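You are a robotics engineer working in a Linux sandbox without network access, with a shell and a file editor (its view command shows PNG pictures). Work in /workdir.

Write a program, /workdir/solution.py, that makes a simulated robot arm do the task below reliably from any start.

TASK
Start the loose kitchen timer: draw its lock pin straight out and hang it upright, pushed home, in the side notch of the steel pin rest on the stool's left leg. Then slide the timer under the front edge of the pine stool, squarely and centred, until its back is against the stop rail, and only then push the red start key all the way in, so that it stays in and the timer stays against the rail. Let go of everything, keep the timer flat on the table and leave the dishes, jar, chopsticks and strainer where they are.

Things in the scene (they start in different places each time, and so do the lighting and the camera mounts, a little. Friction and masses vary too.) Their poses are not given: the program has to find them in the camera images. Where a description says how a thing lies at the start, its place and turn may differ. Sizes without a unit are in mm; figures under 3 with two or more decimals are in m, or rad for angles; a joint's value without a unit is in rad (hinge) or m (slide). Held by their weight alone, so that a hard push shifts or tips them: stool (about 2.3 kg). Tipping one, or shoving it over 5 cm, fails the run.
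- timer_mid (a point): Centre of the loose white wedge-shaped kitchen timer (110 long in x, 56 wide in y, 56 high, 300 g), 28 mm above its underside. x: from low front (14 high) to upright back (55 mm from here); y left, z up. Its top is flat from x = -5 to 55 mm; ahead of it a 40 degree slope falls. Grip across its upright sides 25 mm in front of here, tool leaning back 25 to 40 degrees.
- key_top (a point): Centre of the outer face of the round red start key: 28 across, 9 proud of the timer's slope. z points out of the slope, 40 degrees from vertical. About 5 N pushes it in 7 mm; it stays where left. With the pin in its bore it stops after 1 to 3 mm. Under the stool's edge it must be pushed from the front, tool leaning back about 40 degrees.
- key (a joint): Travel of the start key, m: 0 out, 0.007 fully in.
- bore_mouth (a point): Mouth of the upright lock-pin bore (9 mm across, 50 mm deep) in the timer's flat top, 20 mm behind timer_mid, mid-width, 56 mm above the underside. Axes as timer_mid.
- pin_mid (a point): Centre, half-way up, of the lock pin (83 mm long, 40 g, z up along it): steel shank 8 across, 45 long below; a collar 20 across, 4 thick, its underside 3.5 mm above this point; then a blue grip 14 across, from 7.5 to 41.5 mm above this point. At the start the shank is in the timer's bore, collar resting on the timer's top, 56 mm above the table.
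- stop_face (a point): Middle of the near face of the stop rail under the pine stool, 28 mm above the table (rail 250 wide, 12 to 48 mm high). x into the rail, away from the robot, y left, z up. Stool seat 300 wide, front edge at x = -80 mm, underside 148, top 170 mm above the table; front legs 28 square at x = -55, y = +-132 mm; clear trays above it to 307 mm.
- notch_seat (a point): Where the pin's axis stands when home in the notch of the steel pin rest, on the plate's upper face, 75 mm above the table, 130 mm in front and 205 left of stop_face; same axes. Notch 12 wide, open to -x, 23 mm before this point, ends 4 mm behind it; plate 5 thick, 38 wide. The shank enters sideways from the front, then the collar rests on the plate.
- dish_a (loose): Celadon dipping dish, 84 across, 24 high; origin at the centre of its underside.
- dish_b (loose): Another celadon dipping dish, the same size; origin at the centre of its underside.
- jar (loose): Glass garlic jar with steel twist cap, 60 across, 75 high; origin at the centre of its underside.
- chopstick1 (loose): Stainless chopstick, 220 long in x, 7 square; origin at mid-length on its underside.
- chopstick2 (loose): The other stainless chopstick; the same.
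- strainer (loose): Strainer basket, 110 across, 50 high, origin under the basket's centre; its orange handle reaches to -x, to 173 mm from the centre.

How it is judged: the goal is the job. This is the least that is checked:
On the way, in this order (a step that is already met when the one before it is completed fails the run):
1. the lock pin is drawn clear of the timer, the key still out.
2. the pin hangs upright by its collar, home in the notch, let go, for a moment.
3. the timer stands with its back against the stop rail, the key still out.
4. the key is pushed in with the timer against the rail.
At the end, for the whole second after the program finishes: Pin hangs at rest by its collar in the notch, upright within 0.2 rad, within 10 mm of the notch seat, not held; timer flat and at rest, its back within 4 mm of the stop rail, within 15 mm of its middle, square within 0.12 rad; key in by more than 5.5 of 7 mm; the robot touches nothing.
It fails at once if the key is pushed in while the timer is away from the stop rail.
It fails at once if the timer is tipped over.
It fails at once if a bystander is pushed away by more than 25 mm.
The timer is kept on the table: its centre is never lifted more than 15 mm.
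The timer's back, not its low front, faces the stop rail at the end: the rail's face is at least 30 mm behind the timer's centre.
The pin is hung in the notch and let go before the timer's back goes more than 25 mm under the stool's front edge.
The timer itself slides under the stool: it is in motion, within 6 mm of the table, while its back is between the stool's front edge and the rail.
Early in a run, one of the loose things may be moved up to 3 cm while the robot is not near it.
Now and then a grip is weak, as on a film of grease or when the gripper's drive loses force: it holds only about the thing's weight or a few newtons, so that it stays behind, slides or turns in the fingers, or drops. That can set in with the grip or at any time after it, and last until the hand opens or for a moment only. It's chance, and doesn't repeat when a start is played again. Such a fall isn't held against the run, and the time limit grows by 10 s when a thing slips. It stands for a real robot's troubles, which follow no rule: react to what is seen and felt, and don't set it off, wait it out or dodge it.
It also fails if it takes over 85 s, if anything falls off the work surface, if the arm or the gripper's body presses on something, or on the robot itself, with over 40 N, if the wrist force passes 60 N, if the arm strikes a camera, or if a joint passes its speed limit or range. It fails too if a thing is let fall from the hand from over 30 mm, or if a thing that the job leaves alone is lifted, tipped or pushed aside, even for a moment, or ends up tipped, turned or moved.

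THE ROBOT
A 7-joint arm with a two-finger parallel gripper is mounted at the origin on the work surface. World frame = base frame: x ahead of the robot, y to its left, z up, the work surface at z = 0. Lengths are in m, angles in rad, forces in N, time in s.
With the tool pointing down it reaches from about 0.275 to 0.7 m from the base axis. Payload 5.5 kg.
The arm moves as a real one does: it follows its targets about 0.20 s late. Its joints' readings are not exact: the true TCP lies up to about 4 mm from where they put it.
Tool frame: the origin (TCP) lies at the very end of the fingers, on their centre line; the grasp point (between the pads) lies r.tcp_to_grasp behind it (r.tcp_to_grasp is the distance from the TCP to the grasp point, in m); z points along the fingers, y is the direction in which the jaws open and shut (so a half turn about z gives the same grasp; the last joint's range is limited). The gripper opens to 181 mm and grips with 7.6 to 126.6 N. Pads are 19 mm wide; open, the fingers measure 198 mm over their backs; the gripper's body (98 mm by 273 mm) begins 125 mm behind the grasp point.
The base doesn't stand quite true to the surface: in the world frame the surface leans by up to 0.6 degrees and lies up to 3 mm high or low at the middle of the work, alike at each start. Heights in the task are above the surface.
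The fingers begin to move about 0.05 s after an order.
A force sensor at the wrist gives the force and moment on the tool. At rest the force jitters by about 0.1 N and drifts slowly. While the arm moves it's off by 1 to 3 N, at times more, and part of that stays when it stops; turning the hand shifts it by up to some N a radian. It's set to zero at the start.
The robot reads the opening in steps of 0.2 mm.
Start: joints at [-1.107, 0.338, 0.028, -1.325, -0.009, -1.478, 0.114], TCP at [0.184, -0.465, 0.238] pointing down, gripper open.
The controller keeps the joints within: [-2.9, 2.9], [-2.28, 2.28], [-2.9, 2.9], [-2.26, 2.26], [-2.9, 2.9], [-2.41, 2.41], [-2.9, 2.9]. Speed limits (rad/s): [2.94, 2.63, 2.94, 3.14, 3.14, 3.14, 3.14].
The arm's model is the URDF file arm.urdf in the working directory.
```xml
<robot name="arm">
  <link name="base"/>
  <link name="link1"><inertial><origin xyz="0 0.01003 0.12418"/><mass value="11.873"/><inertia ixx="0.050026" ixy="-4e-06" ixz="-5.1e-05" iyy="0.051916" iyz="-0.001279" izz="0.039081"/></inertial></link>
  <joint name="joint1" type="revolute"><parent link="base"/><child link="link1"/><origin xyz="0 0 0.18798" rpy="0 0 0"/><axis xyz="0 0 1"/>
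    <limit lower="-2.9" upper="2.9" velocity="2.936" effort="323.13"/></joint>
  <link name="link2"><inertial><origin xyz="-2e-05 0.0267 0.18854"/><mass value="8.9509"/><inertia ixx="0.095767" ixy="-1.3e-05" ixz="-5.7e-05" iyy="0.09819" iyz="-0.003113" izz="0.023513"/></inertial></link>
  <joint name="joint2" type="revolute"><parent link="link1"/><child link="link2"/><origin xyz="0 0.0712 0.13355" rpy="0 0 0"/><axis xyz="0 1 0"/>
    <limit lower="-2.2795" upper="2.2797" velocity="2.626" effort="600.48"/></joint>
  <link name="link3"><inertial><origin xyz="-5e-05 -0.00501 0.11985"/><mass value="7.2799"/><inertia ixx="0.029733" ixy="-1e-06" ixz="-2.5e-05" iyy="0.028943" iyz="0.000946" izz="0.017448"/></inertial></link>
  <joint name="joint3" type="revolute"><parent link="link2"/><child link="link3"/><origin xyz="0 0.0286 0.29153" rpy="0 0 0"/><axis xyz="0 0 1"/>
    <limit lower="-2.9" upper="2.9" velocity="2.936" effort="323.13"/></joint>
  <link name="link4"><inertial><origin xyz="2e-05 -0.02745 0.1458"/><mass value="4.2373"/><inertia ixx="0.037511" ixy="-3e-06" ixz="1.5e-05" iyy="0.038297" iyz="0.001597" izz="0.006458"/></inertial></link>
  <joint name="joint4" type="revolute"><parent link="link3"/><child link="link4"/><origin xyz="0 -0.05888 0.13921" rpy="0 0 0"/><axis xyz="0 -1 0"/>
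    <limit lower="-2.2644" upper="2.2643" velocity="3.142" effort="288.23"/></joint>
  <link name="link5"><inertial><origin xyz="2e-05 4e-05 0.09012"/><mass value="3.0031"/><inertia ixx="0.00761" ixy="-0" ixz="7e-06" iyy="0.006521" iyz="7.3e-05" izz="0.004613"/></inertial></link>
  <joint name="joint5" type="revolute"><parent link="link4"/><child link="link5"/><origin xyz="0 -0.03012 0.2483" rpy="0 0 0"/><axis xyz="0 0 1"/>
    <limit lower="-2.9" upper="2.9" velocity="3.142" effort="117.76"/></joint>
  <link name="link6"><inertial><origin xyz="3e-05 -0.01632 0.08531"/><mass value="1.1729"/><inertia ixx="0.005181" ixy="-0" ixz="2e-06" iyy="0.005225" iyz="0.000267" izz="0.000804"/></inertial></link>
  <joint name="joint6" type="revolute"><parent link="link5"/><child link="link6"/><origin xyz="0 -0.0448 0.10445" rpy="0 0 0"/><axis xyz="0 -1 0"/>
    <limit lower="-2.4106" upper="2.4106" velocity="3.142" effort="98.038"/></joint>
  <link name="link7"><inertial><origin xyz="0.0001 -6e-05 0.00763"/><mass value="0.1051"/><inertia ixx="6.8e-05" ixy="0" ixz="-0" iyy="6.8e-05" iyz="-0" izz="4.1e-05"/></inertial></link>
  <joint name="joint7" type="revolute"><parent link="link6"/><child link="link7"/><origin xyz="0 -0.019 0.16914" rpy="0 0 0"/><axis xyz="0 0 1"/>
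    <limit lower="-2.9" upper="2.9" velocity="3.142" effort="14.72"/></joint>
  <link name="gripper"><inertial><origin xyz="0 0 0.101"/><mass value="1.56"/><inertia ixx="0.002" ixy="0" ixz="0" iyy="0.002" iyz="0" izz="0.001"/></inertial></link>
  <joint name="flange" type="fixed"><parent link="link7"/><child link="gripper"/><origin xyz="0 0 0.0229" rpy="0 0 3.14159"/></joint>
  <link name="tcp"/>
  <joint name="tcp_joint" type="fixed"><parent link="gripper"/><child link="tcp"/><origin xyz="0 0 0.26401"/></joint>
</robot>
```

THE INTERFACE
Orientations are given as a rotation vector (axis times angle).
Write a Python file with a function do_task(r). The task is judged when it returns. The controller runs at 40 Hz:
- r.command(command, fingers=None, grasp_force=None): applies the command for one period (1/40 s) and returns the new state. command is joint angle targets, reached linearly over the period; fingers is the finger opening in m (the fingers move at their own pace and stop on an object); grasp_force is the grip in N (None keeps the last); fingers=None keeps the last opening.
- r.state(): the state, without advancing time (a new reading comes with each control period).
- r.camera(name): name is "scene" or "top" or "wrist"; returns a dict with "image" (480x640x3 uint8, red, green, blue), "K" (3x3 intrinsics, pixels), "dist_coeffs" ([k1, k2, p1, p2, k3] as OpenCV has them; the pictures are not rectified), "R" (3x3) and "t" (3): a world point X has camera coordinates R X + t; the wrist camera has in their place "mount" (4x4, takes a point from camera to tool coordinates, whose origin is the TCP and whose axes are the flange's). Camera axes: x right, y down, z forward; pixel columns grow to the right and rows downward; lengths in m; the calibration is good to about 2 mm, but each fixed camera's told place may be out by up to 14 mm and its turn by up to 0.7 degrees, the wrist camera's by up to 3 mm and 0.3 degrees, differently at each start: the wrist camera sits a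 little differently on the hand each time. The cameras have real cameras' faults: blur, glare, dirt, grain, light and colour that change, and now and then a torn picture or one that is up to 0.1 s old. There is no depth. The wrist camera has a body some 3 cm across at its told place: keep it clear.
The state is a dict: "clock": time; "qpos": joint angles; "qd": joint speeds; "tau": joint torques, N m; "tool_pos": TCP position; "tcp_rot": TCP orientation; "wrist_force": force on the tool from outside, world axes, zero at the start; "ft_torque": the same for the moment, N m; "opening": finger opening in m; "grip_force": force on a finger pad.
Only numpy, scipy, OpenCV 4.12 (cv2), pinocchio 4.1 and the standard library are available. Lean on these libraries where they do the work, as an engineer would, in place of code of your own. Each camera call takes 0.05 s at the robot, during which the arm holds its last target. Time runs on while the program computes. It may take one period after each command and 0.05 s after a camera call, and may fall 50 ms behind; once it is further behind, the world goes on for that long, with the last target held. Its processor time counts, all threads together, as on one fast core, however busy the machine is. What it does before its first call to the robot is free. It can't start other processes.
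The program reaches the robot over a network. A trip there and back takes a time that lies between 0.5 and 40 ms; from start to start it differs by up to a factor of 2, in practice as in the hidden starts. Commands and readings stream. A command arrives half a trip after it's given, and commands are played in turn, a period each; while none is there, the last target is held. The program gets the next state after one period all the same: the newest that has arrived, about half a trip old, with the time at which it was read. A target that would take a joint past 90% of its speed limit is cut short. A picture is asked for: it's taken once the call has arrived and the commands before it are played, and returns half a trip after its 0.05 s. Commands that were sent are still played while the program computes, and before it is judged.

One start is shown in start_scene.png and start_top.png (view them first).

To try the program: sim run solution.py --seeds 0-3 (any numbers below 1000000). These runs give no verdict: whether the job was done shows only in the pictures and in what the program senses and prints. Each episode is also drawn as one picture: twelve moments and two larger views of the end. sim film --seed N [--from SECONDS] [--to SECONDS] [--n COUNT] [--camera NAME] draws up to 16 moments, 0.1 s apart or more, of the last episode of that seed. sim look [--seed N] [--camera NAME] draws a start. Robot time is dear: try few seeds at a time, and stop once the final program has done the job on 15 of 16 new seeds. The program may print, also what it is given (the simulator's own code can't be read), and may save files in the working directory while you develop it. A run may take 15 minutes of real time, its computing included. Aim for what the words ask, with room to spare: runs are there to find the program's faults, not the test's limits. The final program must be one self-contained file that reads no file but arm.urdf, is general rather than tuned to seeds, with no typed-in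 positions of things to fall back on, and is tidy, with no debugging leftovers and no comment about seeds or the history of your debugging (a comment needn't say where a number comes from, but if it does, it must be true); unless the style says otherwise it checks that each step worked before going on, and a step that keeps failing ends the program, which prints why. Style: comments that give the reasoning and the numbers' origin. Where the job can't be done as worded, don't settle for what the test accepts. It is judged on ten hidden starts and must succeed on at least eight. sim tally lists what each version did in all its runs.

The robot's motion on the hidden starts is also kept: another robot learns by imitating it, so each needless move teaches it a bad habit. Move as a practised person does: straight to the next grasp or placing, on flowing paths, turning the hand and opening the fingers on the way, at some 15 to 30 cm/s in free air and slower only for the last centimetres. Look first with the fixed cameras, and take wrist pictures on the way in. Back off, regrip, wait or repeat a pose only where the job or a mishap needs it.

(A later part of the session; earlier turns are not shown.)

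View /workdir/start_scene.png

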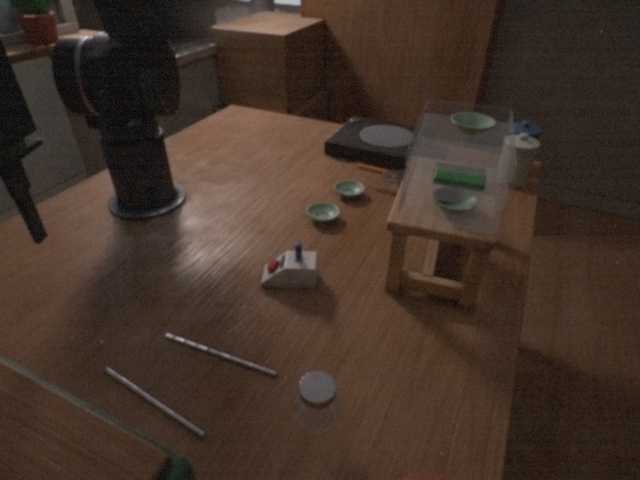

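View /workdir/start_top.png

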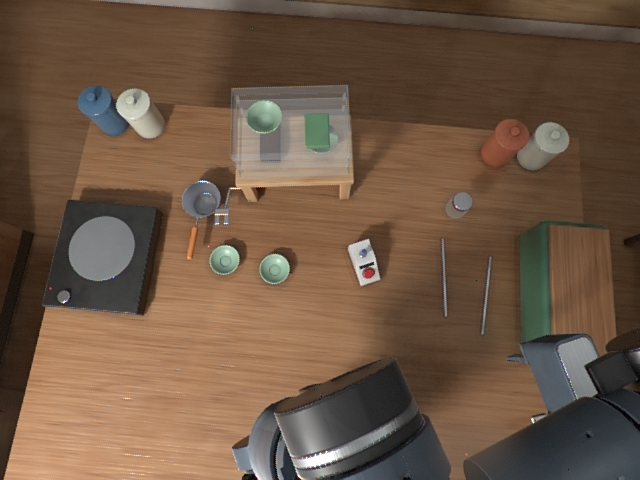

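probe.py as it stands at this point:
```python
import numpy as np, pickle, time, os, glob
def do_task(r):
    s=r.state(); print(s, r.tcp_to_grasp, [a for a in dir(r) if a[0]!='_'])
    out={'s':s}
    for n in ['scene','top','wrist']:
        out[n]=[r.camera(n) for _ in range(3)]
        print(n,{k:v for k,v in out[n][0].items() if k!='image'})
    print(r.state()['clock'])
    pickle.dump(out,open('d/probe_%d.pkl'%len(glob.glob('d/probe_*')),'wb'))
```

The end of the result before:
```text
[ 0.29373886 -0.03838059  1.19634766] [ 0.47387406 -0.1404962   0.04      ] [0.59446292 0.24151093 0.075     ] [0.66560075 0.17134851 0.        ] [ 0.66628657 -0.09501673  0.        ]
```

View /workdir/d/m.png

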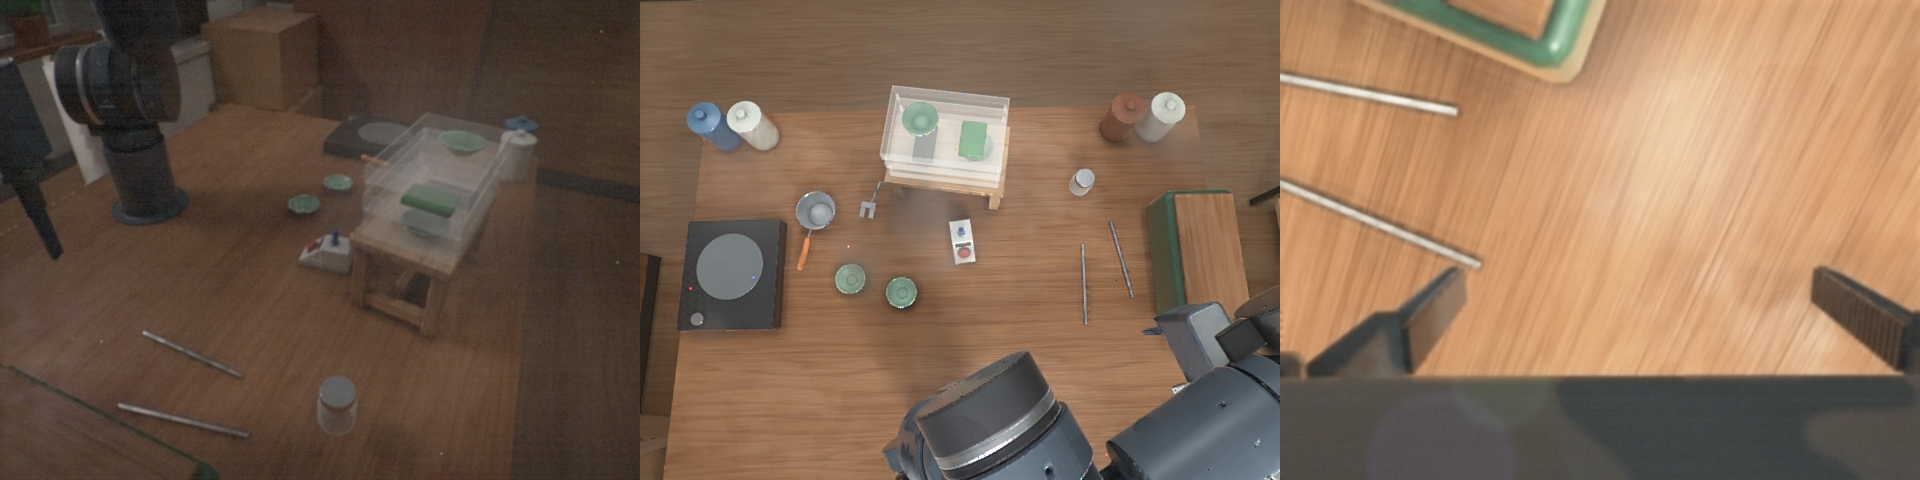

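```bash
cd /workdir; cat > a2.py <<'E'
import numpy as np,pinocchio as pin
from scipy.optimize import least_squares
from scipy.spatial.transform import Rotation as Rot
np.set_printoptions(precision=2,suppress=True,linewidth=150)
m=pin.buildModelFromUrdf('arm.urdf');D=m.createData();F=m.getFrameId('tcp')
def fk(q): pin.framesForwardKinematics(m,D,q);return D.oMf[F]
def RR(yaw,lean): return Rot.from_euler('ZY',[yaw,-lean]).as_matrix()@np.diag([1,-1,-1.])
hi=np.array([2.9,2.28,2.9,2.2,2.9,2.41,2.9])
def ik(p,R,q0,w=.01):
    def f(q):
        M=fk(q);return np.r_[(M.translation-p)*100,pin.log3(R.T@M.rotation)*30,w*q[2],w*(q-q0)*.3]
    s=least_squares(f,q0,bounds=(-hi,hi));return s.x,np.linalg.norm(s.fun[:6])
q0=np.array([0,.3,0,-1.8,0,-1,0.])
print(fk(q0))
for x,y,yaw in [(.42,-.1,0),(.45,-.14,.4),(.45,-.14,-.3),(.48,-.1,0),(.52,-.1,0),(.6,.03,0),(.66,.03,0)]:
  for l in (0,10,15,20,25,30,40):
    q,e=ik(np.array([x,y,.012]),RR(yaw,np.radians(l)),q0);print(x,y,yaw,l,q,round(e,3))
E
python a2.py
```

```text
  R =
   0.999135 2.65129e-06   0.0415807
2.65359e-06          -1           0
  0.0415807 1.10338e-07   -0.999135
  p =  0.450752    -0.053 0.0992916

0.42 -0.1 0 0 [-0.11  0.42 -0.   -1.92  0.   -0.8  -0.11] 0.0
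0.42 -0.1 0 10 [-0.13  0.3  -0.01 -2.14  0.05 -0.53 -0.18] 0.0
0.42 -0.1 0 15 [-0.05  0.29 -0.13 -2.2   0.2  -0.4  -0.34] 0.0
0.42 -0.1 0 20 [ 0.09  0.33 -0.34 -2.2   0.58 -0.34 -0.74] 0.0
0.42 -0.1 0 25 [ 0.13  0.39 -0.54 -2.2   1.11 -0.37 -1.34] 0.0
0.42 -0.1 0 30 [ 0.34  1.02 -1.27 -2.2   1.82 -1.17 -1.95] 0.153
0.42 -0.1 0 40 [ 0.09  1.11 -1.26 -2.2   1.87 -1.44 -2.18] 3.888
0.45 -0.14 0.4 0 [-0.2   0.49  0.02 -1.81 -0.01 -0.85 -0.58] 0.0
0.45 -0.14 0.4 10 [-0.32  0.4   0.02 -1.96  0.17 -0.66 -0.82] 0.0
0.45 -0.14 0.4 15 [-0.39  0.37  0.03 -2.02  0.31 -0.59 -1.01] 0.0
0.45 -0.14 0.4 20 [-0.49  0.35  0.04 -2.06  0.49 -0.55 -1.25] 0.0
0.45 -0.14 0.4 25 [-0.59  0.35  0.04 -2.1   0.71 -0.54 -1.54] 0.0
0.45 -0.14 0.4 30 [-0.7   0.38  0.03 -2.13  0.92 -0.57 -1.85] 0.0
0.45 -0.14 0.4 40 [-0.92  0.49  0.   -2.17  1.24 -0.72 -2.39] 0.0
0.45 -0.14 -0.3 0 [-0.18  0.5  -0.01 -1.8   0.01 -0.85  0.1 ] 0.0
0.45 -0.14 -0.3 10 [-0.14  0.37 -0.03 -2.05 -0.02 -0.55  0.15] 0.0
0.45 -0.14 -0.3 15 [-0.12  0.33 -0.04 -2.17 -0.06 -0.39  0.2 ] 0.0
0.45 -0.14 -0.3 20 [ 0.09  0.36 -0.26 -2.2   0.16 -0.25  0.01] 0.0
0.45 -0.14 -0.3 25 [ 0.2   0.41 -0.42 -2.2   0.65 -0.16 -0.47] 0.0
0.45 -0.14 -0.3 30 [ 0.19  0.46 -0.59 -2.2   1.52 -0.24 -1.44] 0.0
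0.45 -0.14 -0.3 40 [ 0.47  1.09 -1.29 -2.2   2.01 -1.02 -1.66] 3.204
0.48 -0.1 0 0 [-0.1   0.53  0.   -1.74 -0.   -0.88 -0.09] 0.0
0.48 -0.1 0 10 [-0.11  0.4  -0.   -1.98  0.04 -0.59 -0.15] 0.0
0.48 -0.1 0 15 [-0.13  0.35 -0.   -2.09  0.08 -0.44 -0.2 ] 0.0
0.48 -0.1 0 20 [-0.15  0.32  0.01 -2.19  0.17 -0.29 -0.3 ] 0.0
0.48 -0.1 0 25 [-0.1   0.33 -0.12 -2.2   0.59 -0.22 -0.75] 0.0
0.48 -0.1 0 30 [-0.13  0.37 -0.25 -2.2   1.27 -0.27 -1.54] 0.0
0.48 -0.1 0 40 [ 0.25  1.17 -1.26 -2.2   2.05 -1.38 -2.08] 1.325
0.52 -0.1 0 0 [-0.1   0.6   0.01 -1.61 -0.01 -0.94 -0.08] 0.0
0.52 -0.1 0 10 [-0.11  0.47  0.   -1.86  0.03 -0.64 -0.13] 0.0
0.52 -0.1 0 15 [-0.12  0.42 -0.   -1.98  0.06 -0.48 -0.17] 0.0
0.52 -0.1 0 20 [-0.13  0.38  0.01 -2.09  0.13 -0.33 -0.24] 0.0
0.52 -0.1 0 25 [-0.18  0.35  0.04 -2.19  0.27 -0.18 -0.4 ] 0.0
0.52 -0.1 0 30 [-0.26  0.34  0.04 -2.2   0.86 -0.13 -1.06] 0.0
0.52 -0.1 0 40 [ 0.12  0.77 -0.83 -2.2   2.04 -0.87 -2.24] 0.0
0.6 0.03 0 0 [ 0.13  0.73  0.02 -1.35 -0.02 -1.06  0.15] 0.0
0.6 0.03 0 10 [ 0.16  0.59  0.   -1.65 -0.05 -0.73  0.19] 0.0
0.6 0.03 0 15 [ 0.18  0.54 -0.01 -1.79 -0.07 -0.56  0.23] 0.0
0.6 0.03 0 20 [ 0.21  0.5  -0.04 -1.92 -0.12 -0.38  0.29] 0.0
0.6 0.03 0 25 [ 0.3   0.5  -0.12 -2.03 -0.14 -0.19  0.34] 0.0
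0.6 0.03 0 30 [ 0.41  0.53 -0.24 -2.08  0.11 -0.03  0.13] 0.0
0.6 0.03 0 40 [ 0.26  0.48 -0.02 -2.2   0.68  0.25 -0.46] 0.945
0.66 0.03 0 0 [ 0.11  0.86  0.03 -1.09 -0.03 -1.19  0.14] 0.0
0.66 0.03 0 10 [ 0.13  0.7   0.01 -1.43 -0.05 -0.83  0.17] 0.0
0.66 0.03 0 15 [ 0.15  0.64  0.   -1.59 -0.07 -0.65  0.2 ] 0.0
0.66 0.03 0 20 [ 0.18  0.6  -0.02 -1.73 -0.1  -0.47  0.25] 0.0
0.66 0.03 0 25 [ 0.22  0.58 -0.07 -1.86 -0.14 -0.28  0.3 ] 0.0
0.66 0.03 0 30 [ 0.32  0.6  -0.17 -1.94 -0.03 -0.1   0.23] 0.0
0.66 0.03 0 40 [ 0.27  0.58 -0.08 -2.09  0.44  0.24 -0.25] 0.0
```

```bash
cd /workdir; cat > probe.py <<'E'
import numpy as np, pickle, glob, os
def do_task(r):
    out={'s':r.state()}
    for n in ['scene','top','wrist']:
        out[n]=[r.camera(n) for _ in range(2)]
    name='d/p_%.5f.pkl'%abs(out['top'][0]['t'][1])
    print(name, r.state()['clock'])
    pickle.dump(out,open(name,'wb'))
E
time sim run probe.py --seeds 1-23 > o.txt; python - <<'E'
import re,os
t=open('o.txt').read()
for s,n,c in re.findall(r'seed (\d+):.*?(d/p_\S+) (\S+)',t,re.S): os.rename(n,'d/probe_%s.pkl'%s);print(s,c,end='; ')
import pickle,cv2,numpy as np
for n,fx in (('scene',.5),('wrist',.5),('top',.5)):
    I=[cv2.resize(pickle.load(open('d/probe_%d.pkl'%i,'rb'))[n][0]['image'][...,::-1],None,fx=fx,fy=fx,interpolation=cv2.INTER_AREA) for i in range(24)]
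    cv2.imwrite('d/m_%s.png'%n,np.vstack([np.hstack(I[i:i+6]) for i in range(0,24,6)]))
E
```

View /workdir/d/m_scene.png

View /workdir/d/m_wrist.png

View /workdir/d/m_top.png

```text
1 0.5083; 2 0.4583; 3 0.45; 4 0.4583; 5 0.5; 6 0.4417; 7 0.5167; 8 0.4333; 9 0.4583; 10 0.4583; 11 0.4667; 12 0.425; 13 0.4333; 14 0.4417; 15 0.45; 16 0.5; 17 0.5167; 18 0.4667; 19 0.4167; 20 0.4667; 21 0.4167; 22 0.4583; 23 0.45; 

real	0m31.856s
user	0m0.030s
sys	0m0.004s
```

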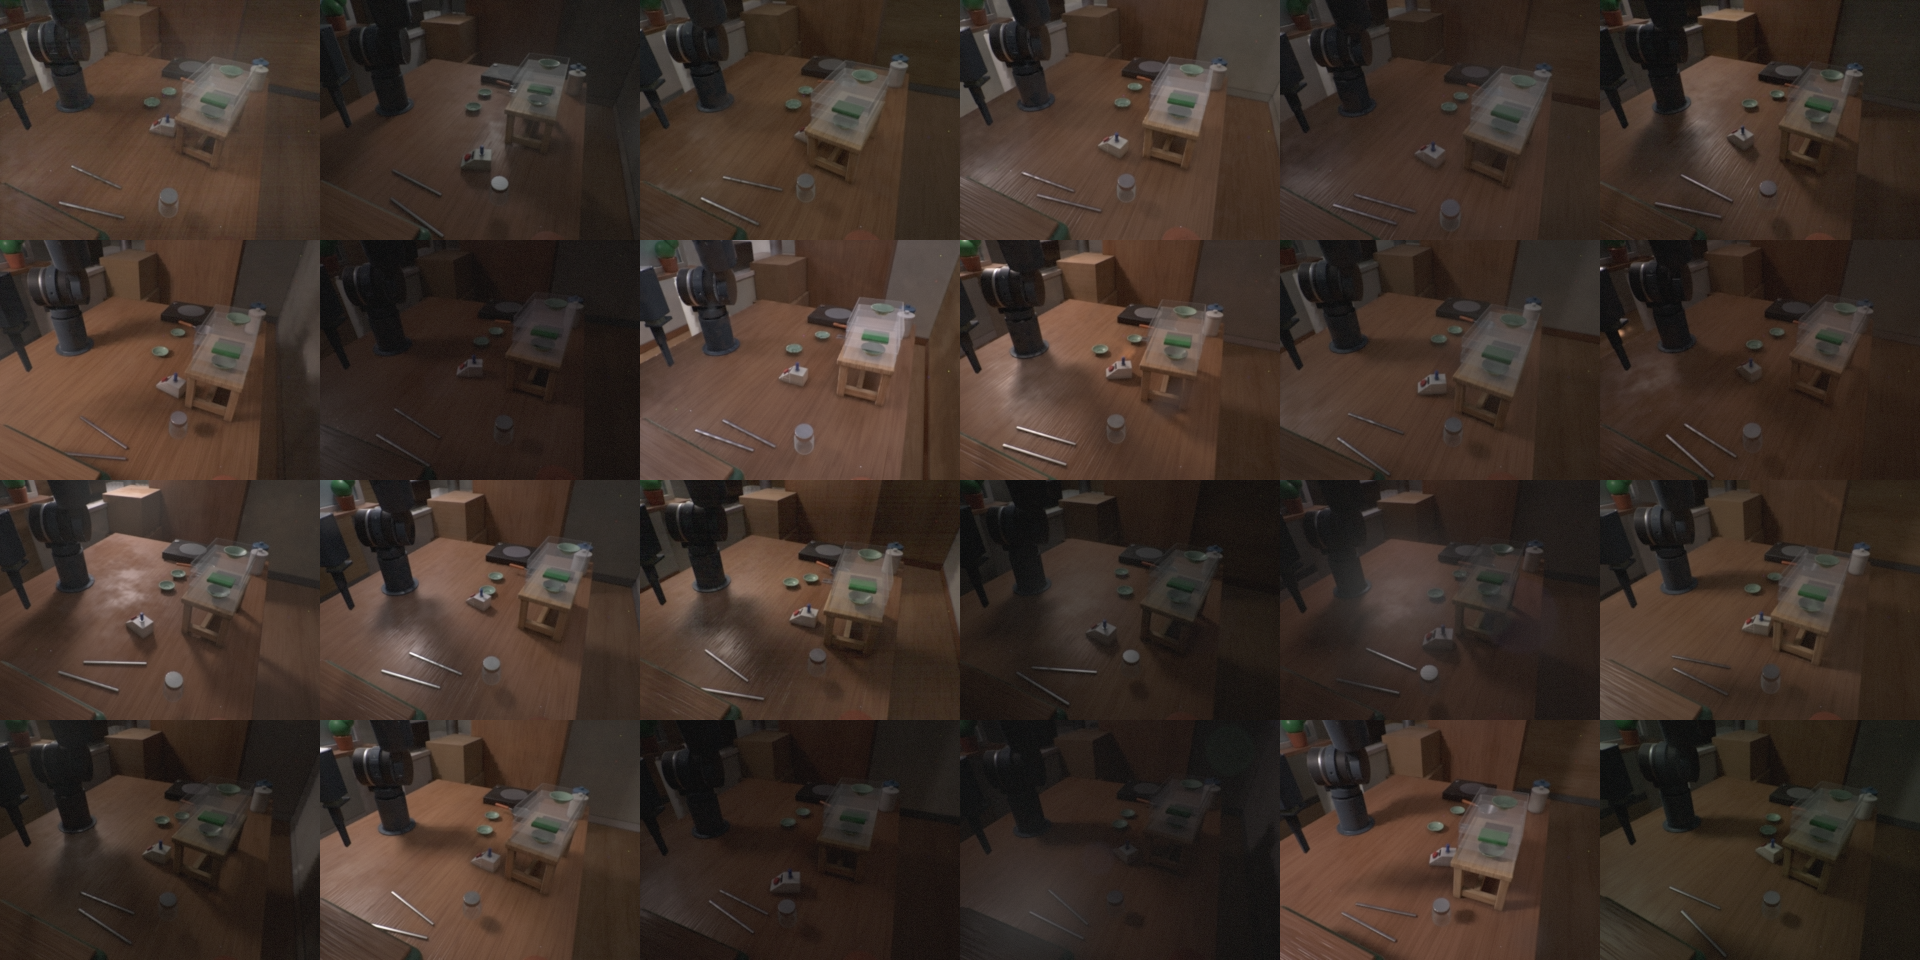

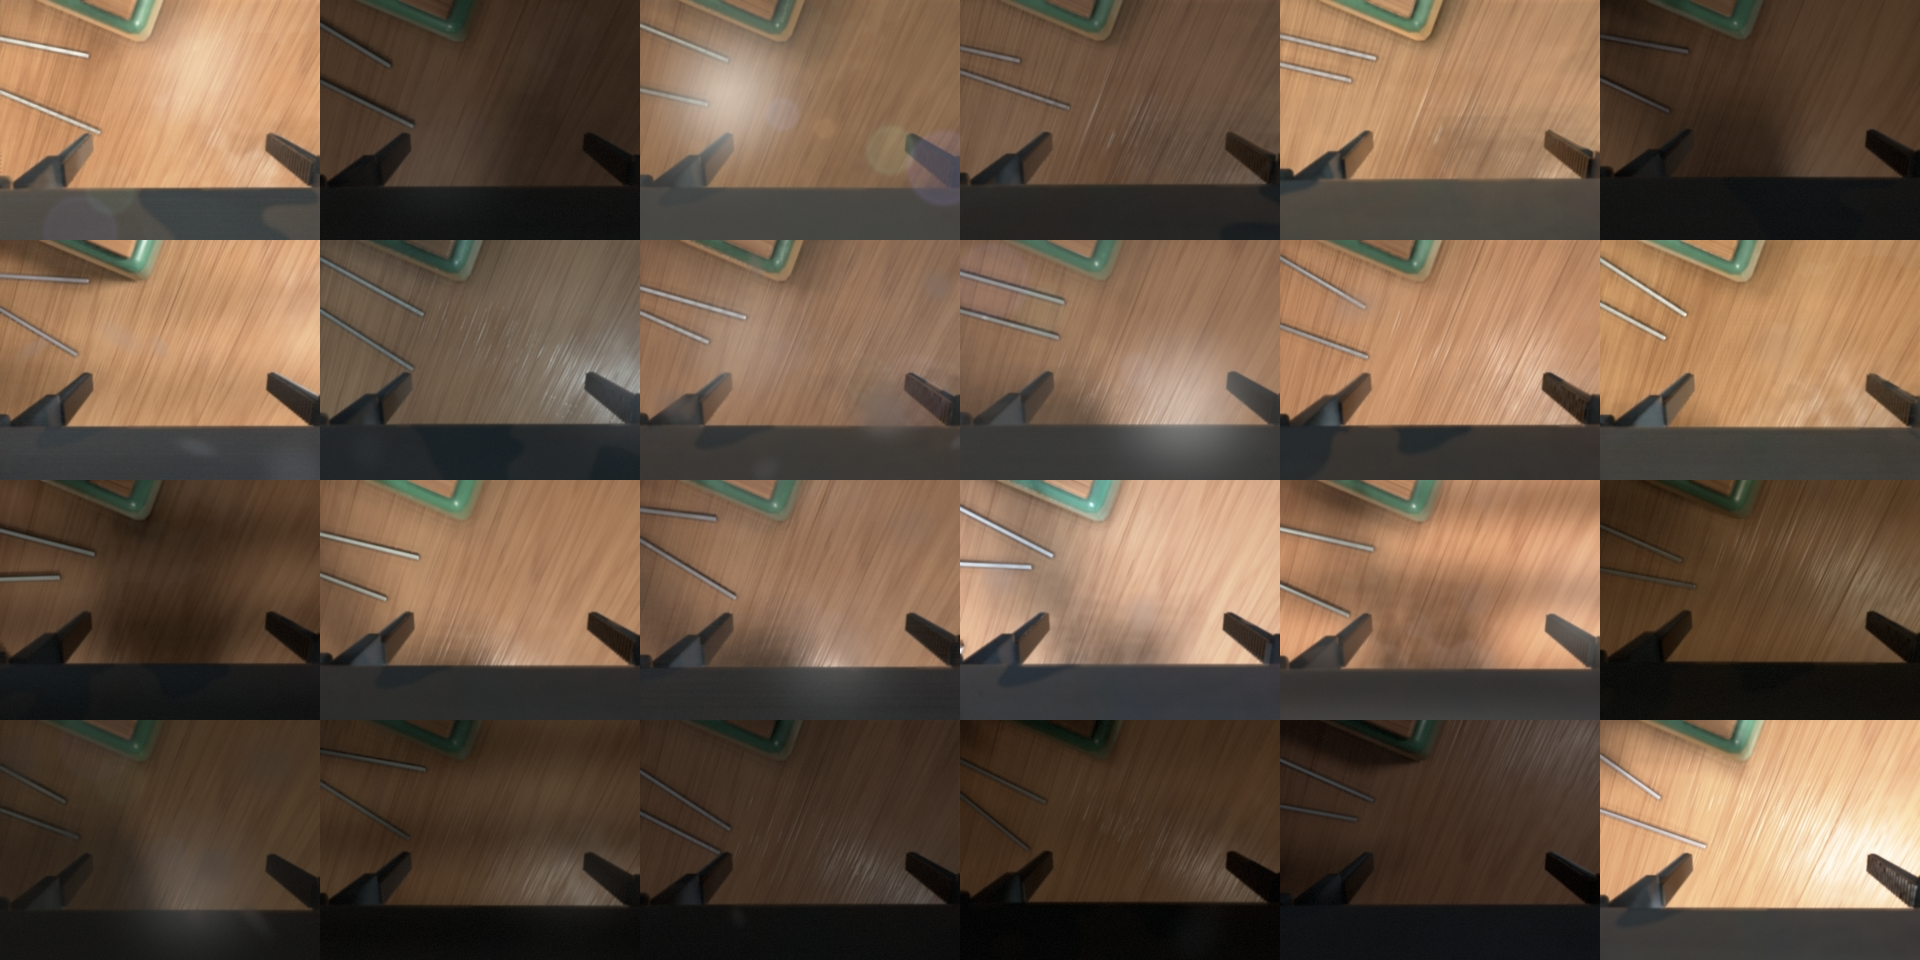

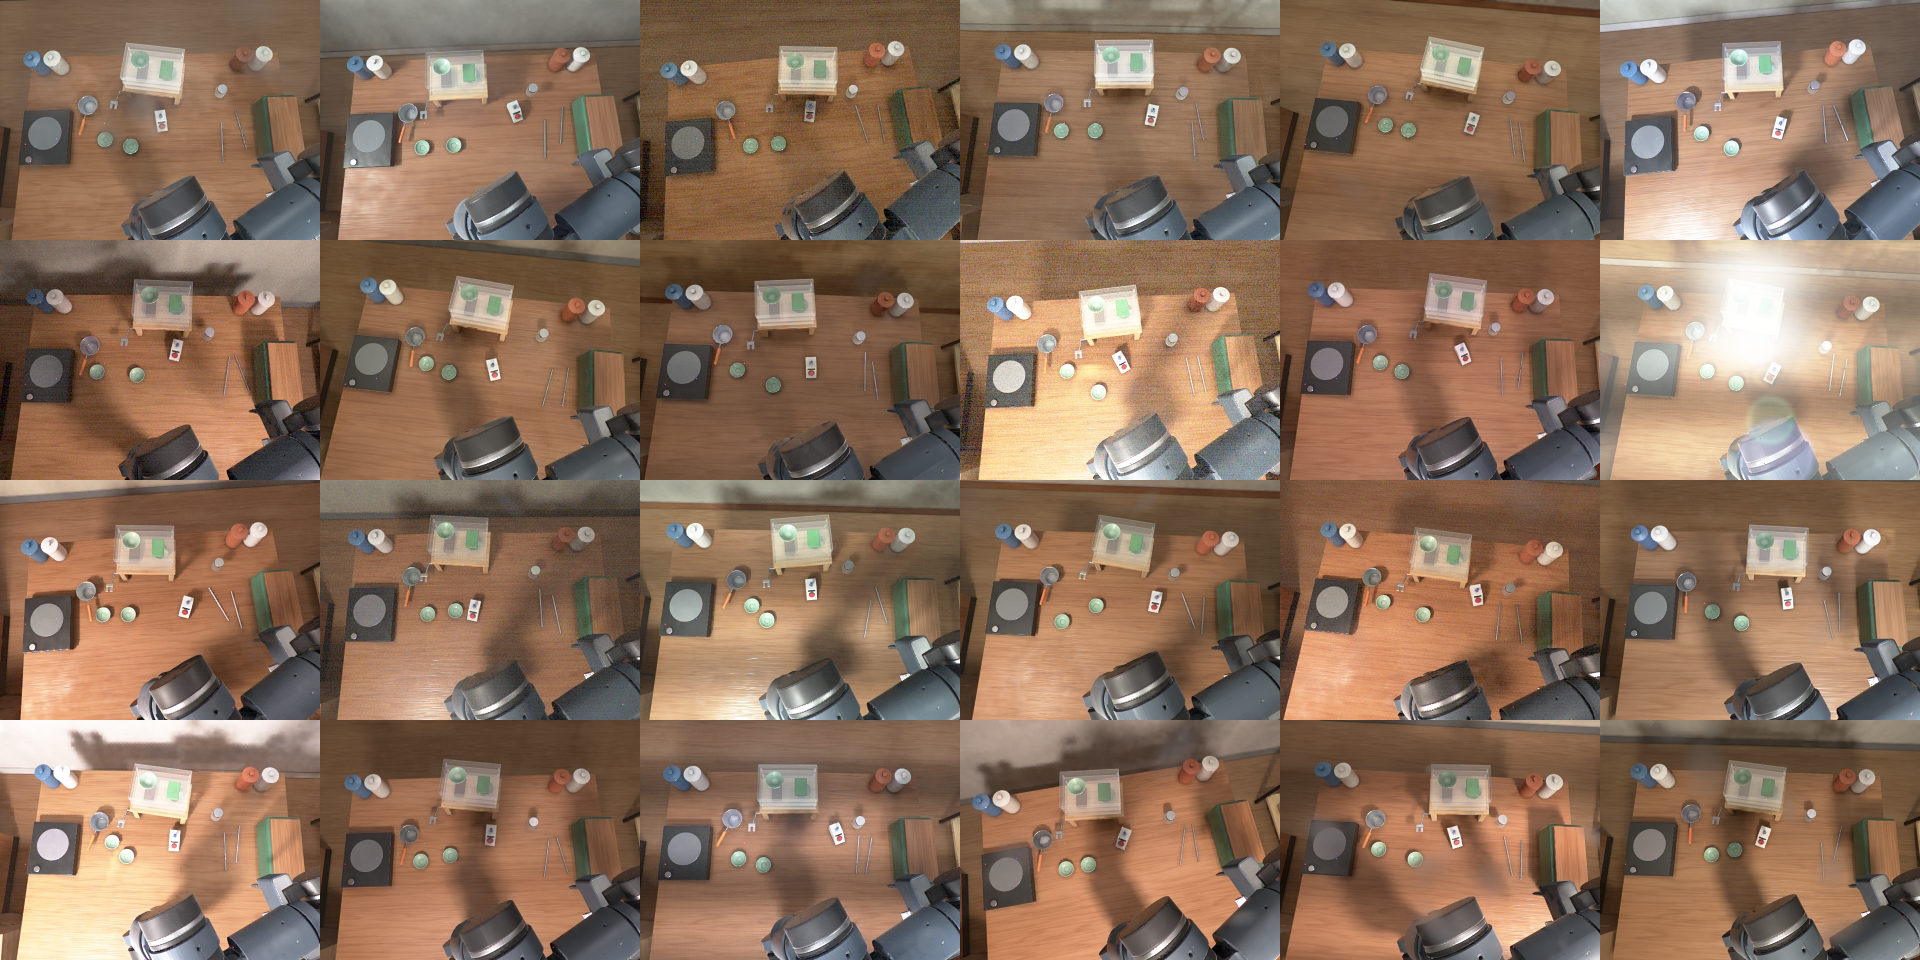

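```bash
cd /workdir; cat > a3.py <<'E'
import pickle,cv2,numpy as np
def L(i,n): 
    d=pickle.load(open('d/probe_%d.pkl'%i,'rb'))[n]; return ((d[0]['image'].astype(float)+d[1]['image'])/2).astype(np.uint8)[...,::-1]
z=lambda a,f:cv2.resize(a,None,fx=f,fy=f,interpolation=cv2.INTER_CUBIC)
a=z(L(8,'scene')[100:340,270:590],3); b=z(L(21,'top')[70:310,150:470],3)
c=z(L(4,'wrist')[200:440,0:320],3); d=z(L(4,'wrist')[200:440,320:],3)
cv2.imwrite('d/m.png',np.vstack([np.hstack([a,b]),np.hstack([c,d])]))
for i in range(6): print(pickle.load(open('d/probe_%d.pkl'%i,'rb'))['wrist'][0]['mount'][:3].round(4), pickle.load(open('d/probe_%d.pkl'%i,'rb'))['wrist'][0]['K'][:2].ravel())
E
python a3.py
```

View /workdir/d/m.png

```text
[[ 0.000e+00 -9.754e-01 -2.206e-01  7.920e-02]
 [ 1.000e+00  2.000e-04 -8.000e-04 -2.090e-02]
 [ 8.000e-04 -2.206e-01  9.754e-01 -2.434e-01]] [486.50666667   0.         318.75333333   0.         486.50666667
 234.54      ]
[[ 0.000e+00 -9.754e-01 -2.206e-01  7.920e-02]
 [ 1.000e+00  2.000e-04 -8.000e-04 -2.090e-02]
 [ 8.000e-04 -2.206e-01  9.754e-01 -2.434e-01]] [486.50666667   0.         318.75333333   0.         486.50666667
 234.54      ]
[[ 0.000e+00 -9.754e-01 -2.206e-01  7.920e-02]
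 [ 1.000e+00  2.000e-04 -8.000e-04 -2.090e-02]
 [ 8.000e-04 -2.206e-01  9.754e-01 -2.434e-01]] [486.50666667   0.         318.75333333   0.         486.50666667
 234.54      ]
[[ 0.000e+00 -9.754e-01 -2.206e-01  7.920e-02]
 [ 1.000e+00  2.000e-04 -8.000e-04 -2.090e-02]
 [ 8.000e-04 -2.206e-01  9.754e-01 -2.434e-01]] [486.50666667   0.         318.75333333   0.         486.50666667
 234.54      ]
[[ 0.000e+00 -9.754e-01 -2.206e-01  7.920e-02]
 [ 1.000e+00  2.000e-04 -8.000e-04 -2.090e-02]
 [ 8.000e-04 -2.206e-01  9.754e-01 -2.434e-01]] [486.50666667   0.         318.75333333   0.         486.50666667
 234.54      ]
[[ 0.000e+00 -9.754e-01 -2.206e-01  7.920e-02]
 [ 1.000e+00  2.000e-04 -8.000e-04 -2.090e-02]
 [ 8.000e-04 -2.206e-01  9.754e-01 -2.434e-01]] [486.50666667   0.         318.75333333   0.         486.50666667
 234.54      ]
```

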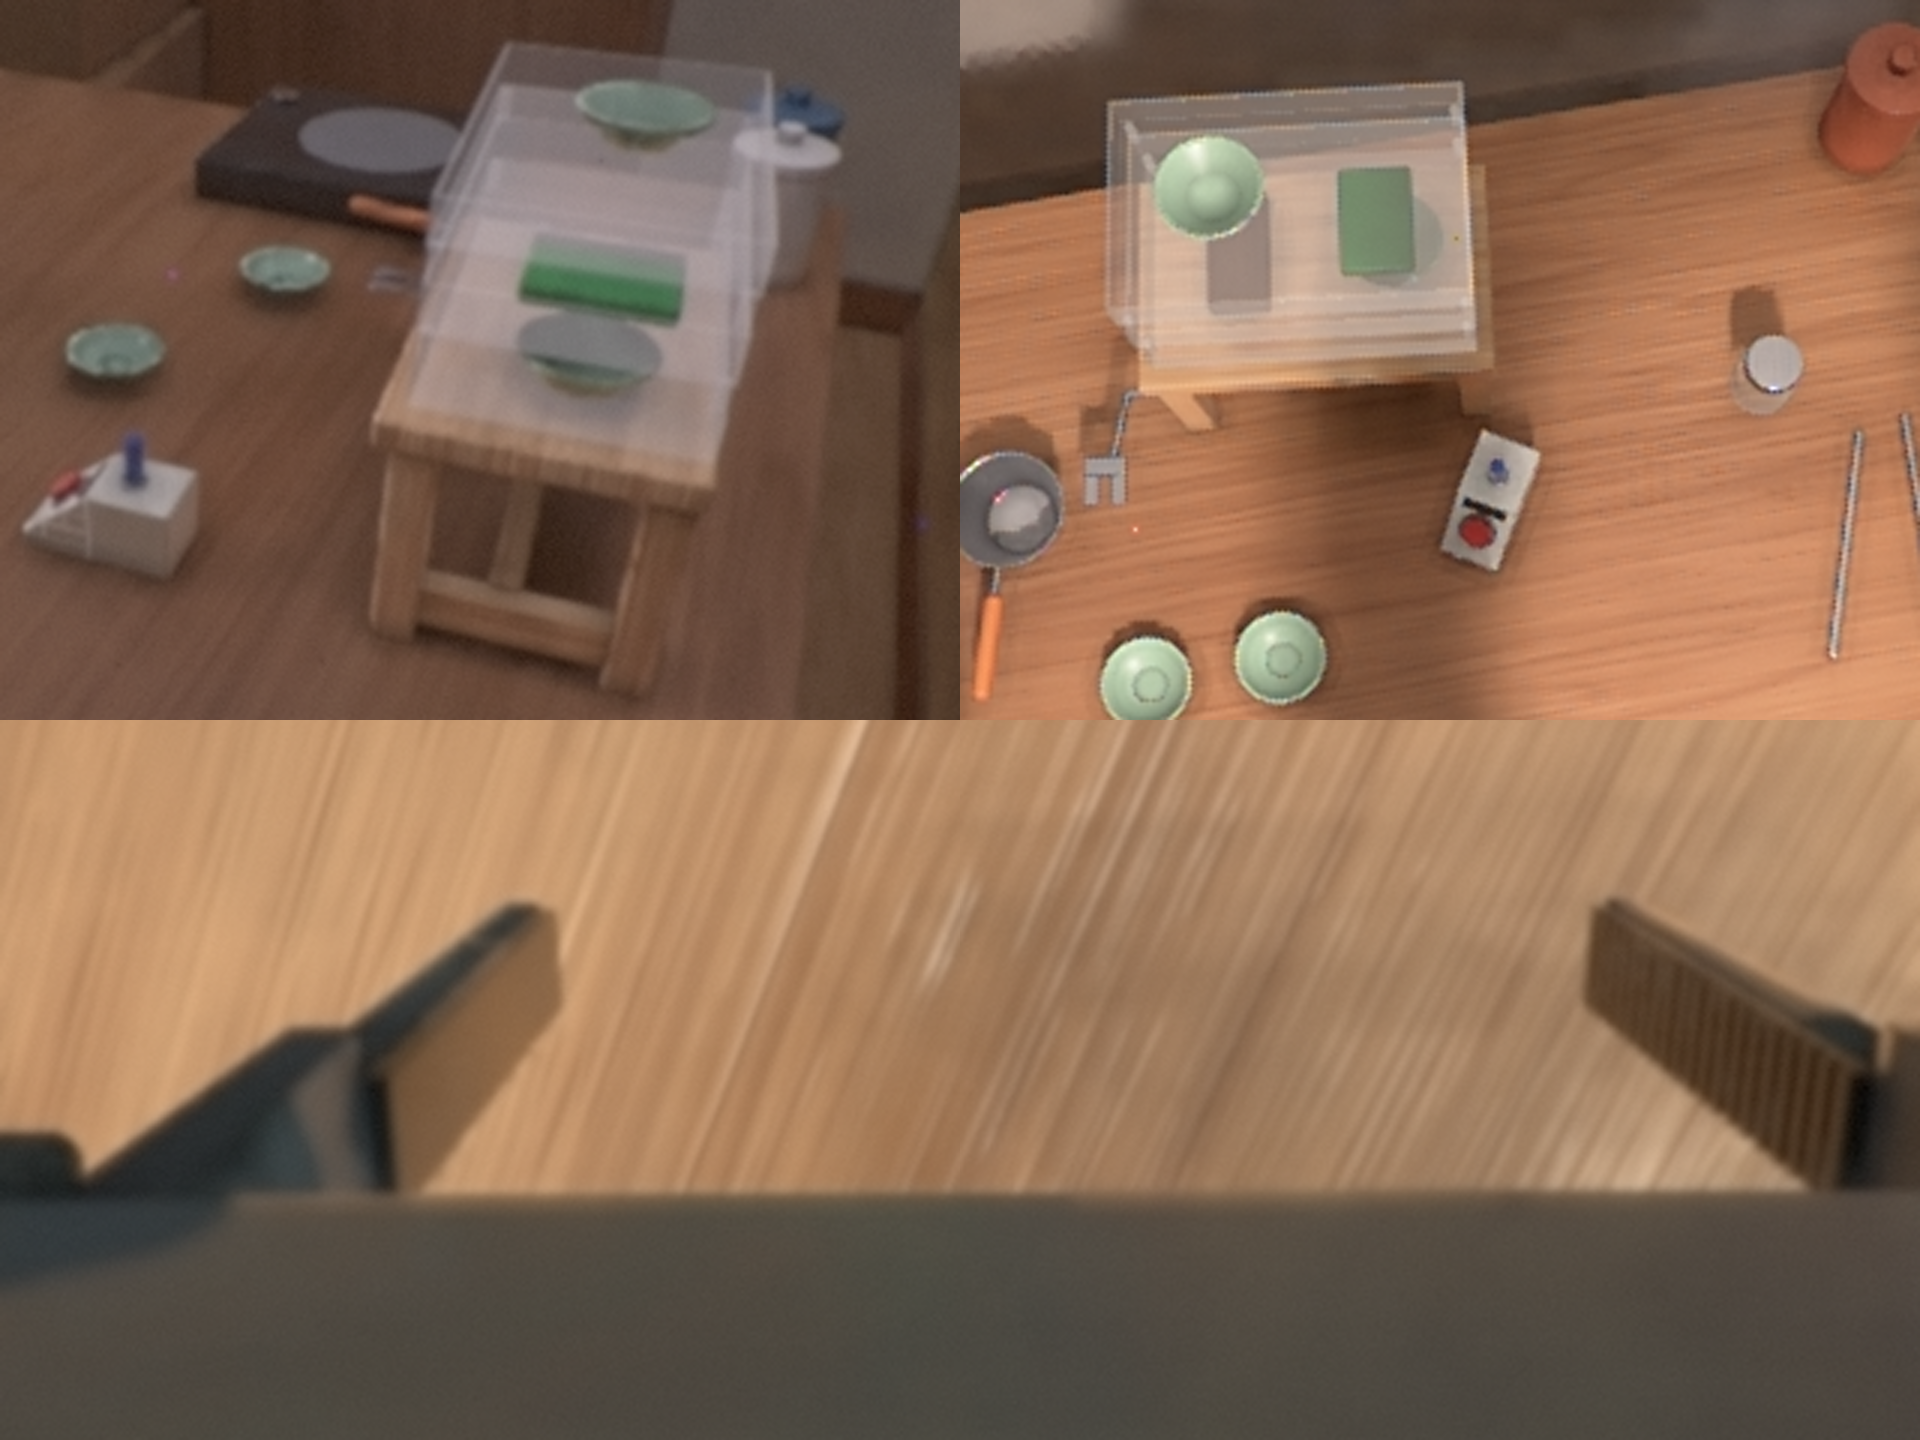

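```bash
cd /workdir; cat > a4.py <<'E'
exec(open('a2.py').read().split('q0=np.array')[0])
hi=np.array([2.9,2.28,2.9,2.6,3.5,2.41,3.5])
def ik(p,R,q0,q3):
    def f(q):
        M=fk(q);return np.r_[(M.translation-p)*100,pin.log3(R.T@M.rotation)*30,(q[2]-q3)*10]
    s=least_squares(f,q0,bounds=(-hi,hi));return s.x,np.linalg.norm(s.fun[:6])
for q3 in (-.4,-.7,-1,.5,.8):
  print('q3',q3)
  for x,y,z,yaw,l in [(.48,-.1,.15,0,15),(.43,-.1,.012,0,26),(.43,-.14,.012,.45,26),(.43,-.14,.012,-.45,26),(.46,-.14,.06,-.45,26),(.52,-.2,.012,-.45,26),(.55,.22,.1,0,20),(.55,.03,.012,0,28),(.66,.03,.012,0,28),(.6,0,.07,0,38),(.64,0,.04,0,38),(.68,0.05,.04,0.1,38)]:
    s=np.sign(q3)
    q,e=ik(np.array([x,y,z]),RR(yaw,np.radians(l)),np.array([-.5*q3,.5,q3,-2,-s,-.6,s]),q3);print(x,y,yaw,l,q,round(e,3))
E
python a4.py
```

```text
q3 -0.4
0.48 -0.1 0 15 [ 0.21  0.25 -0.4  -1.79  0.18 -0.87 -0.27] 0.0
0.43 -0.1 0 26 [ 0.03  0.35 -0.4  -2.23  1.07 -0.31 -1.31] 0.0
0.43 -0.14 0.45 26 [-0.34  0.49 -0.4  -2.    0.98 -0.73 -1.9 ] 0.0
0.43 -0.14 -0.45 26 [ 0.35  0.41 -0.44 -2.36  0.09  0.01  0.34] 0.431
0.46 -0.14 -0.45 26 [ 0.33  0.27 -0.4  -2.33 -0.48 -0.16  0.88] 0.0
0.52 -0.2 -0.45 26 [ 0.12  0.54 -0.4  -2.02  0.46 -0.19 -0.16] 0.0
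0.55 0.22 0 20 [ 0.91  0.51 -0.4  -1.71 -0.   -0.67  0.59] 0.0
0.55 0.03 0 28 [ 0.53  0.52 -0.4  -2.05  0.65 -0.15 -0.4 ] 0.0
0.66 0.03 0 28 [ 0.44  0.7  -0.4  -1.74  0.57 -0.3  -0.32] 0.0
0.6 0 0 38 [ 0.37  0.43 -0.4  -2.02  1.22 -0.13 -1.11] 0.0
0.64 0 0 38 [ 0.3   0.56 -0.4  -1.92  1.5  -0.19 -1.4 ] 0.0
0.68 0.05 0.1 38 [ 0.37  0.63 -0.4  -1.81  1.31 -0.22 -1.2 ] 0.0
q3 -0.7
0.48 -0.1 0 15 [ 0.41  0.38 -0.7  -1.71  0.39 -0.91 -0.43] 0.0
0.43 -0.1 0 26 [ 0.22  0.49 -0.7  -2.16  1.31 -0.48 -1.52] 0.0
0.43 -0.14 0.45 26 [-0.15  0.65 -0.7  -1.93  1.18 -0.9  -2.05] 0.0
0.43 -0.14 -0.45 26 [ 0.48  0.53 -0.7  -2.17  1.01 -0.2  -0.59] 0.0
0.46 -0.14 -0.45 26 [ 0.58  0.44 -0.7  -2.14  0.37 -0.25  0.09] 0.0
0.52 -0.2 -0.45 26 [ 0.27  0.7  -0.7  -1.89  1.02 -0.38 -0.66] 0.0
0.55 0.22 0 20 [ 1.07  0.66 -0.7  -1.6   0.35 -0.72  0.32] 0.0
0.55 0.03 0 28 [ 0.67  0.67 -0.7  -1.94  1.18 -0.35 -0.88] 0.0
0.66 0.03 0 28 [ 0.58  0.85 -0.7  -1.63  1.04 -0.48 -0.67] 0.0
0.6 0 0 38 [ 0.55  0.57 -0.7  -1.96  1.51 -0.32 -1.33] 0.0
0.64 0 0 38 [ 0.49  0.71 -0.7  -1.87  1.66 -0.39 -1.44] 0.0
0.68 0.05 0.1 38 [ 0.54  0.78 -0.7  -1.75  1.55 -0.43 -1.32] 0.0
q3 -1
0.48 -0.1 0 15 [ 0.53  0.58 -1.   -1.63  0.68 -1.   -0.66] 0.0
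0.43 -0.1 0 26 [ 0.37  0.72 -1.   -2.12  1.53 -0.74 -1.67] 0.0
0.43 -0.14 0.45 26 [-0.03  0.88 -1.   -1.89  1.4  -1.15 -2.18] 0.0
0.43 -0.14 -0.45 26 [ 0.58  0.75 -1.   -2.11  1.44 -0.47 -0.98] 0.0
0.46 -0.14 -0.45 26 [ 0.67  0.66 -1.   -2.01  1.01 -0.46 -0.51] 0.0
0.52 -0.2 -0.45 26 [ 0.37  0.91 -1.   -1.83  1.38 -0.63 -0.92] 0.0
0.55 0.22 0 20 [ 1.16  0.86 -1.   -1.51  0.75 -0.84  0.03] 0.0
0.55 0.03 0 28 [ 0.78  0.89 -1.   -1.89  1.49 -0.61 -1.09] 0.0
0.66 0.03 0 28 [ 0.66  1.04 -1.   -1.58  1.38 -0.71 -0.87] 0.0
0.6 0 0 38 [ 0.69  0.78 -1.   -1.92  1.7  -0.57 -1.39] 0.0
0.64 0 0 38 [ 0.63  0.92 -1.   -1.84  1.8  -0.64 -1.42] 0.0
0.68 0.05 0.1 38 [ 0.66  0.98 -1.   -1.72  1.75 -0.68 -1.34] 0.0
q3 0.5
0.48 -0.1 0 15 [-0.59  0.02  0.5  -2.02  0.02 -0.84 -0.1 ] 0.0
0.43 -0.1 0 26 [-0.63  0.12  0.5  -2.56  0.24 -0.03 -0.38] 0.0
0.43 -0.14 0.45 26 [-1.02  0.26  0.5  -2.26  0.59 -0.47 -1.5 ] 0.0
0.43 -0.14 -0.45 26 [-0.56  0.15  0.41 -2.6  -1.39 -0.18  1.64] 2.472
0.46 -0.14 -0.45 26 [-0.58  0.04  0.5  -2.6  -1.13 -0.19  1.45] 0.044
0.52 -0.2 -0.45 26 [-0.81  0.32  0.5  -2.46 -1.88 -0.2   1.93] 0.0
0.55 0.22 0 20 [ 0.21  0.26  0.5  -2.01 -0.55 -0.7   1.06] 0.0
0.55 0.03 0 28 [-0.47  0.32  0.5  -2.49 -2.32 -0.19  2.26] 0.0
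0.66 0.03 0 28 [-0.33  0.47  0.5  -2.22 -1.56 -0.25  1.55] 0.0
0.6 0 0 38 [-0.64  0.26  0.5  -2.41 -3.13 -0.15  2.94] 0.0
0.64 0 0 38 [-0.59  0.42  0.5  -2.37 -2.85 -0.26  2.64] 0.0
0.68 0.05 0.1 38 [-0.5   0.48  0.5  -2.26 -2.74 -0.22  2.5 ] 0.0
q3 0.8
0.48 -0.1 0 15 [-0.87 -0.05  0.8  -2.08  0.07 -0.83 -0.11] 0.0
0.43 -0.1 0 26 [-0.89  0.07  0.79 -2.6   0.39 -0.04 -0.5 ] 0.468
0.43 -0.14 0.45 26 [-1.25  0.22  0.8  -2.34  0.52 -0.42 -1.38] 0.0
0.43 -0.14 -0.45 26 [-0.75  0.1   0.7  -2.6  -0.99 -0.24  1.33] 3.39
0.46 -0.14 -0.45 26 [-0.77 -0.01  0.78 -2.6  -0.83 -0.24  1.24] 0.823
0.52 -0.2 -0.45 26 [-1.02  0.31  0.8  -2.53 -1.79 -0.29  1.89] 0.0
0.55 0.22 0 20 [-0.04  0.23  0.8  -2.09 -0.62 -0.72  1.16] 0.0
0.55 0.03 0 28 [-0.66  0.31  0.8  -2.57 -2.1  -0.29  2.12] 0.0
0.66 0.03 0 28 [-0.55  0.48  0.8  -2.28 -1.58 -0.38  1.58] 0.0
0.6 0 0 38 [-0.85  0.25  0.8  -2.53 -2.72 -0.25  2.57] 0.0
0.64 0 0 38 [-0.78  0.43  0.8  -2.47 -2.52 -0.39  2.35] 0.0
0.68 0.05 0.1 38 [-0.68  0.5   0.8  -2.37 -2.39 -0.36  2.17] 0.0
```

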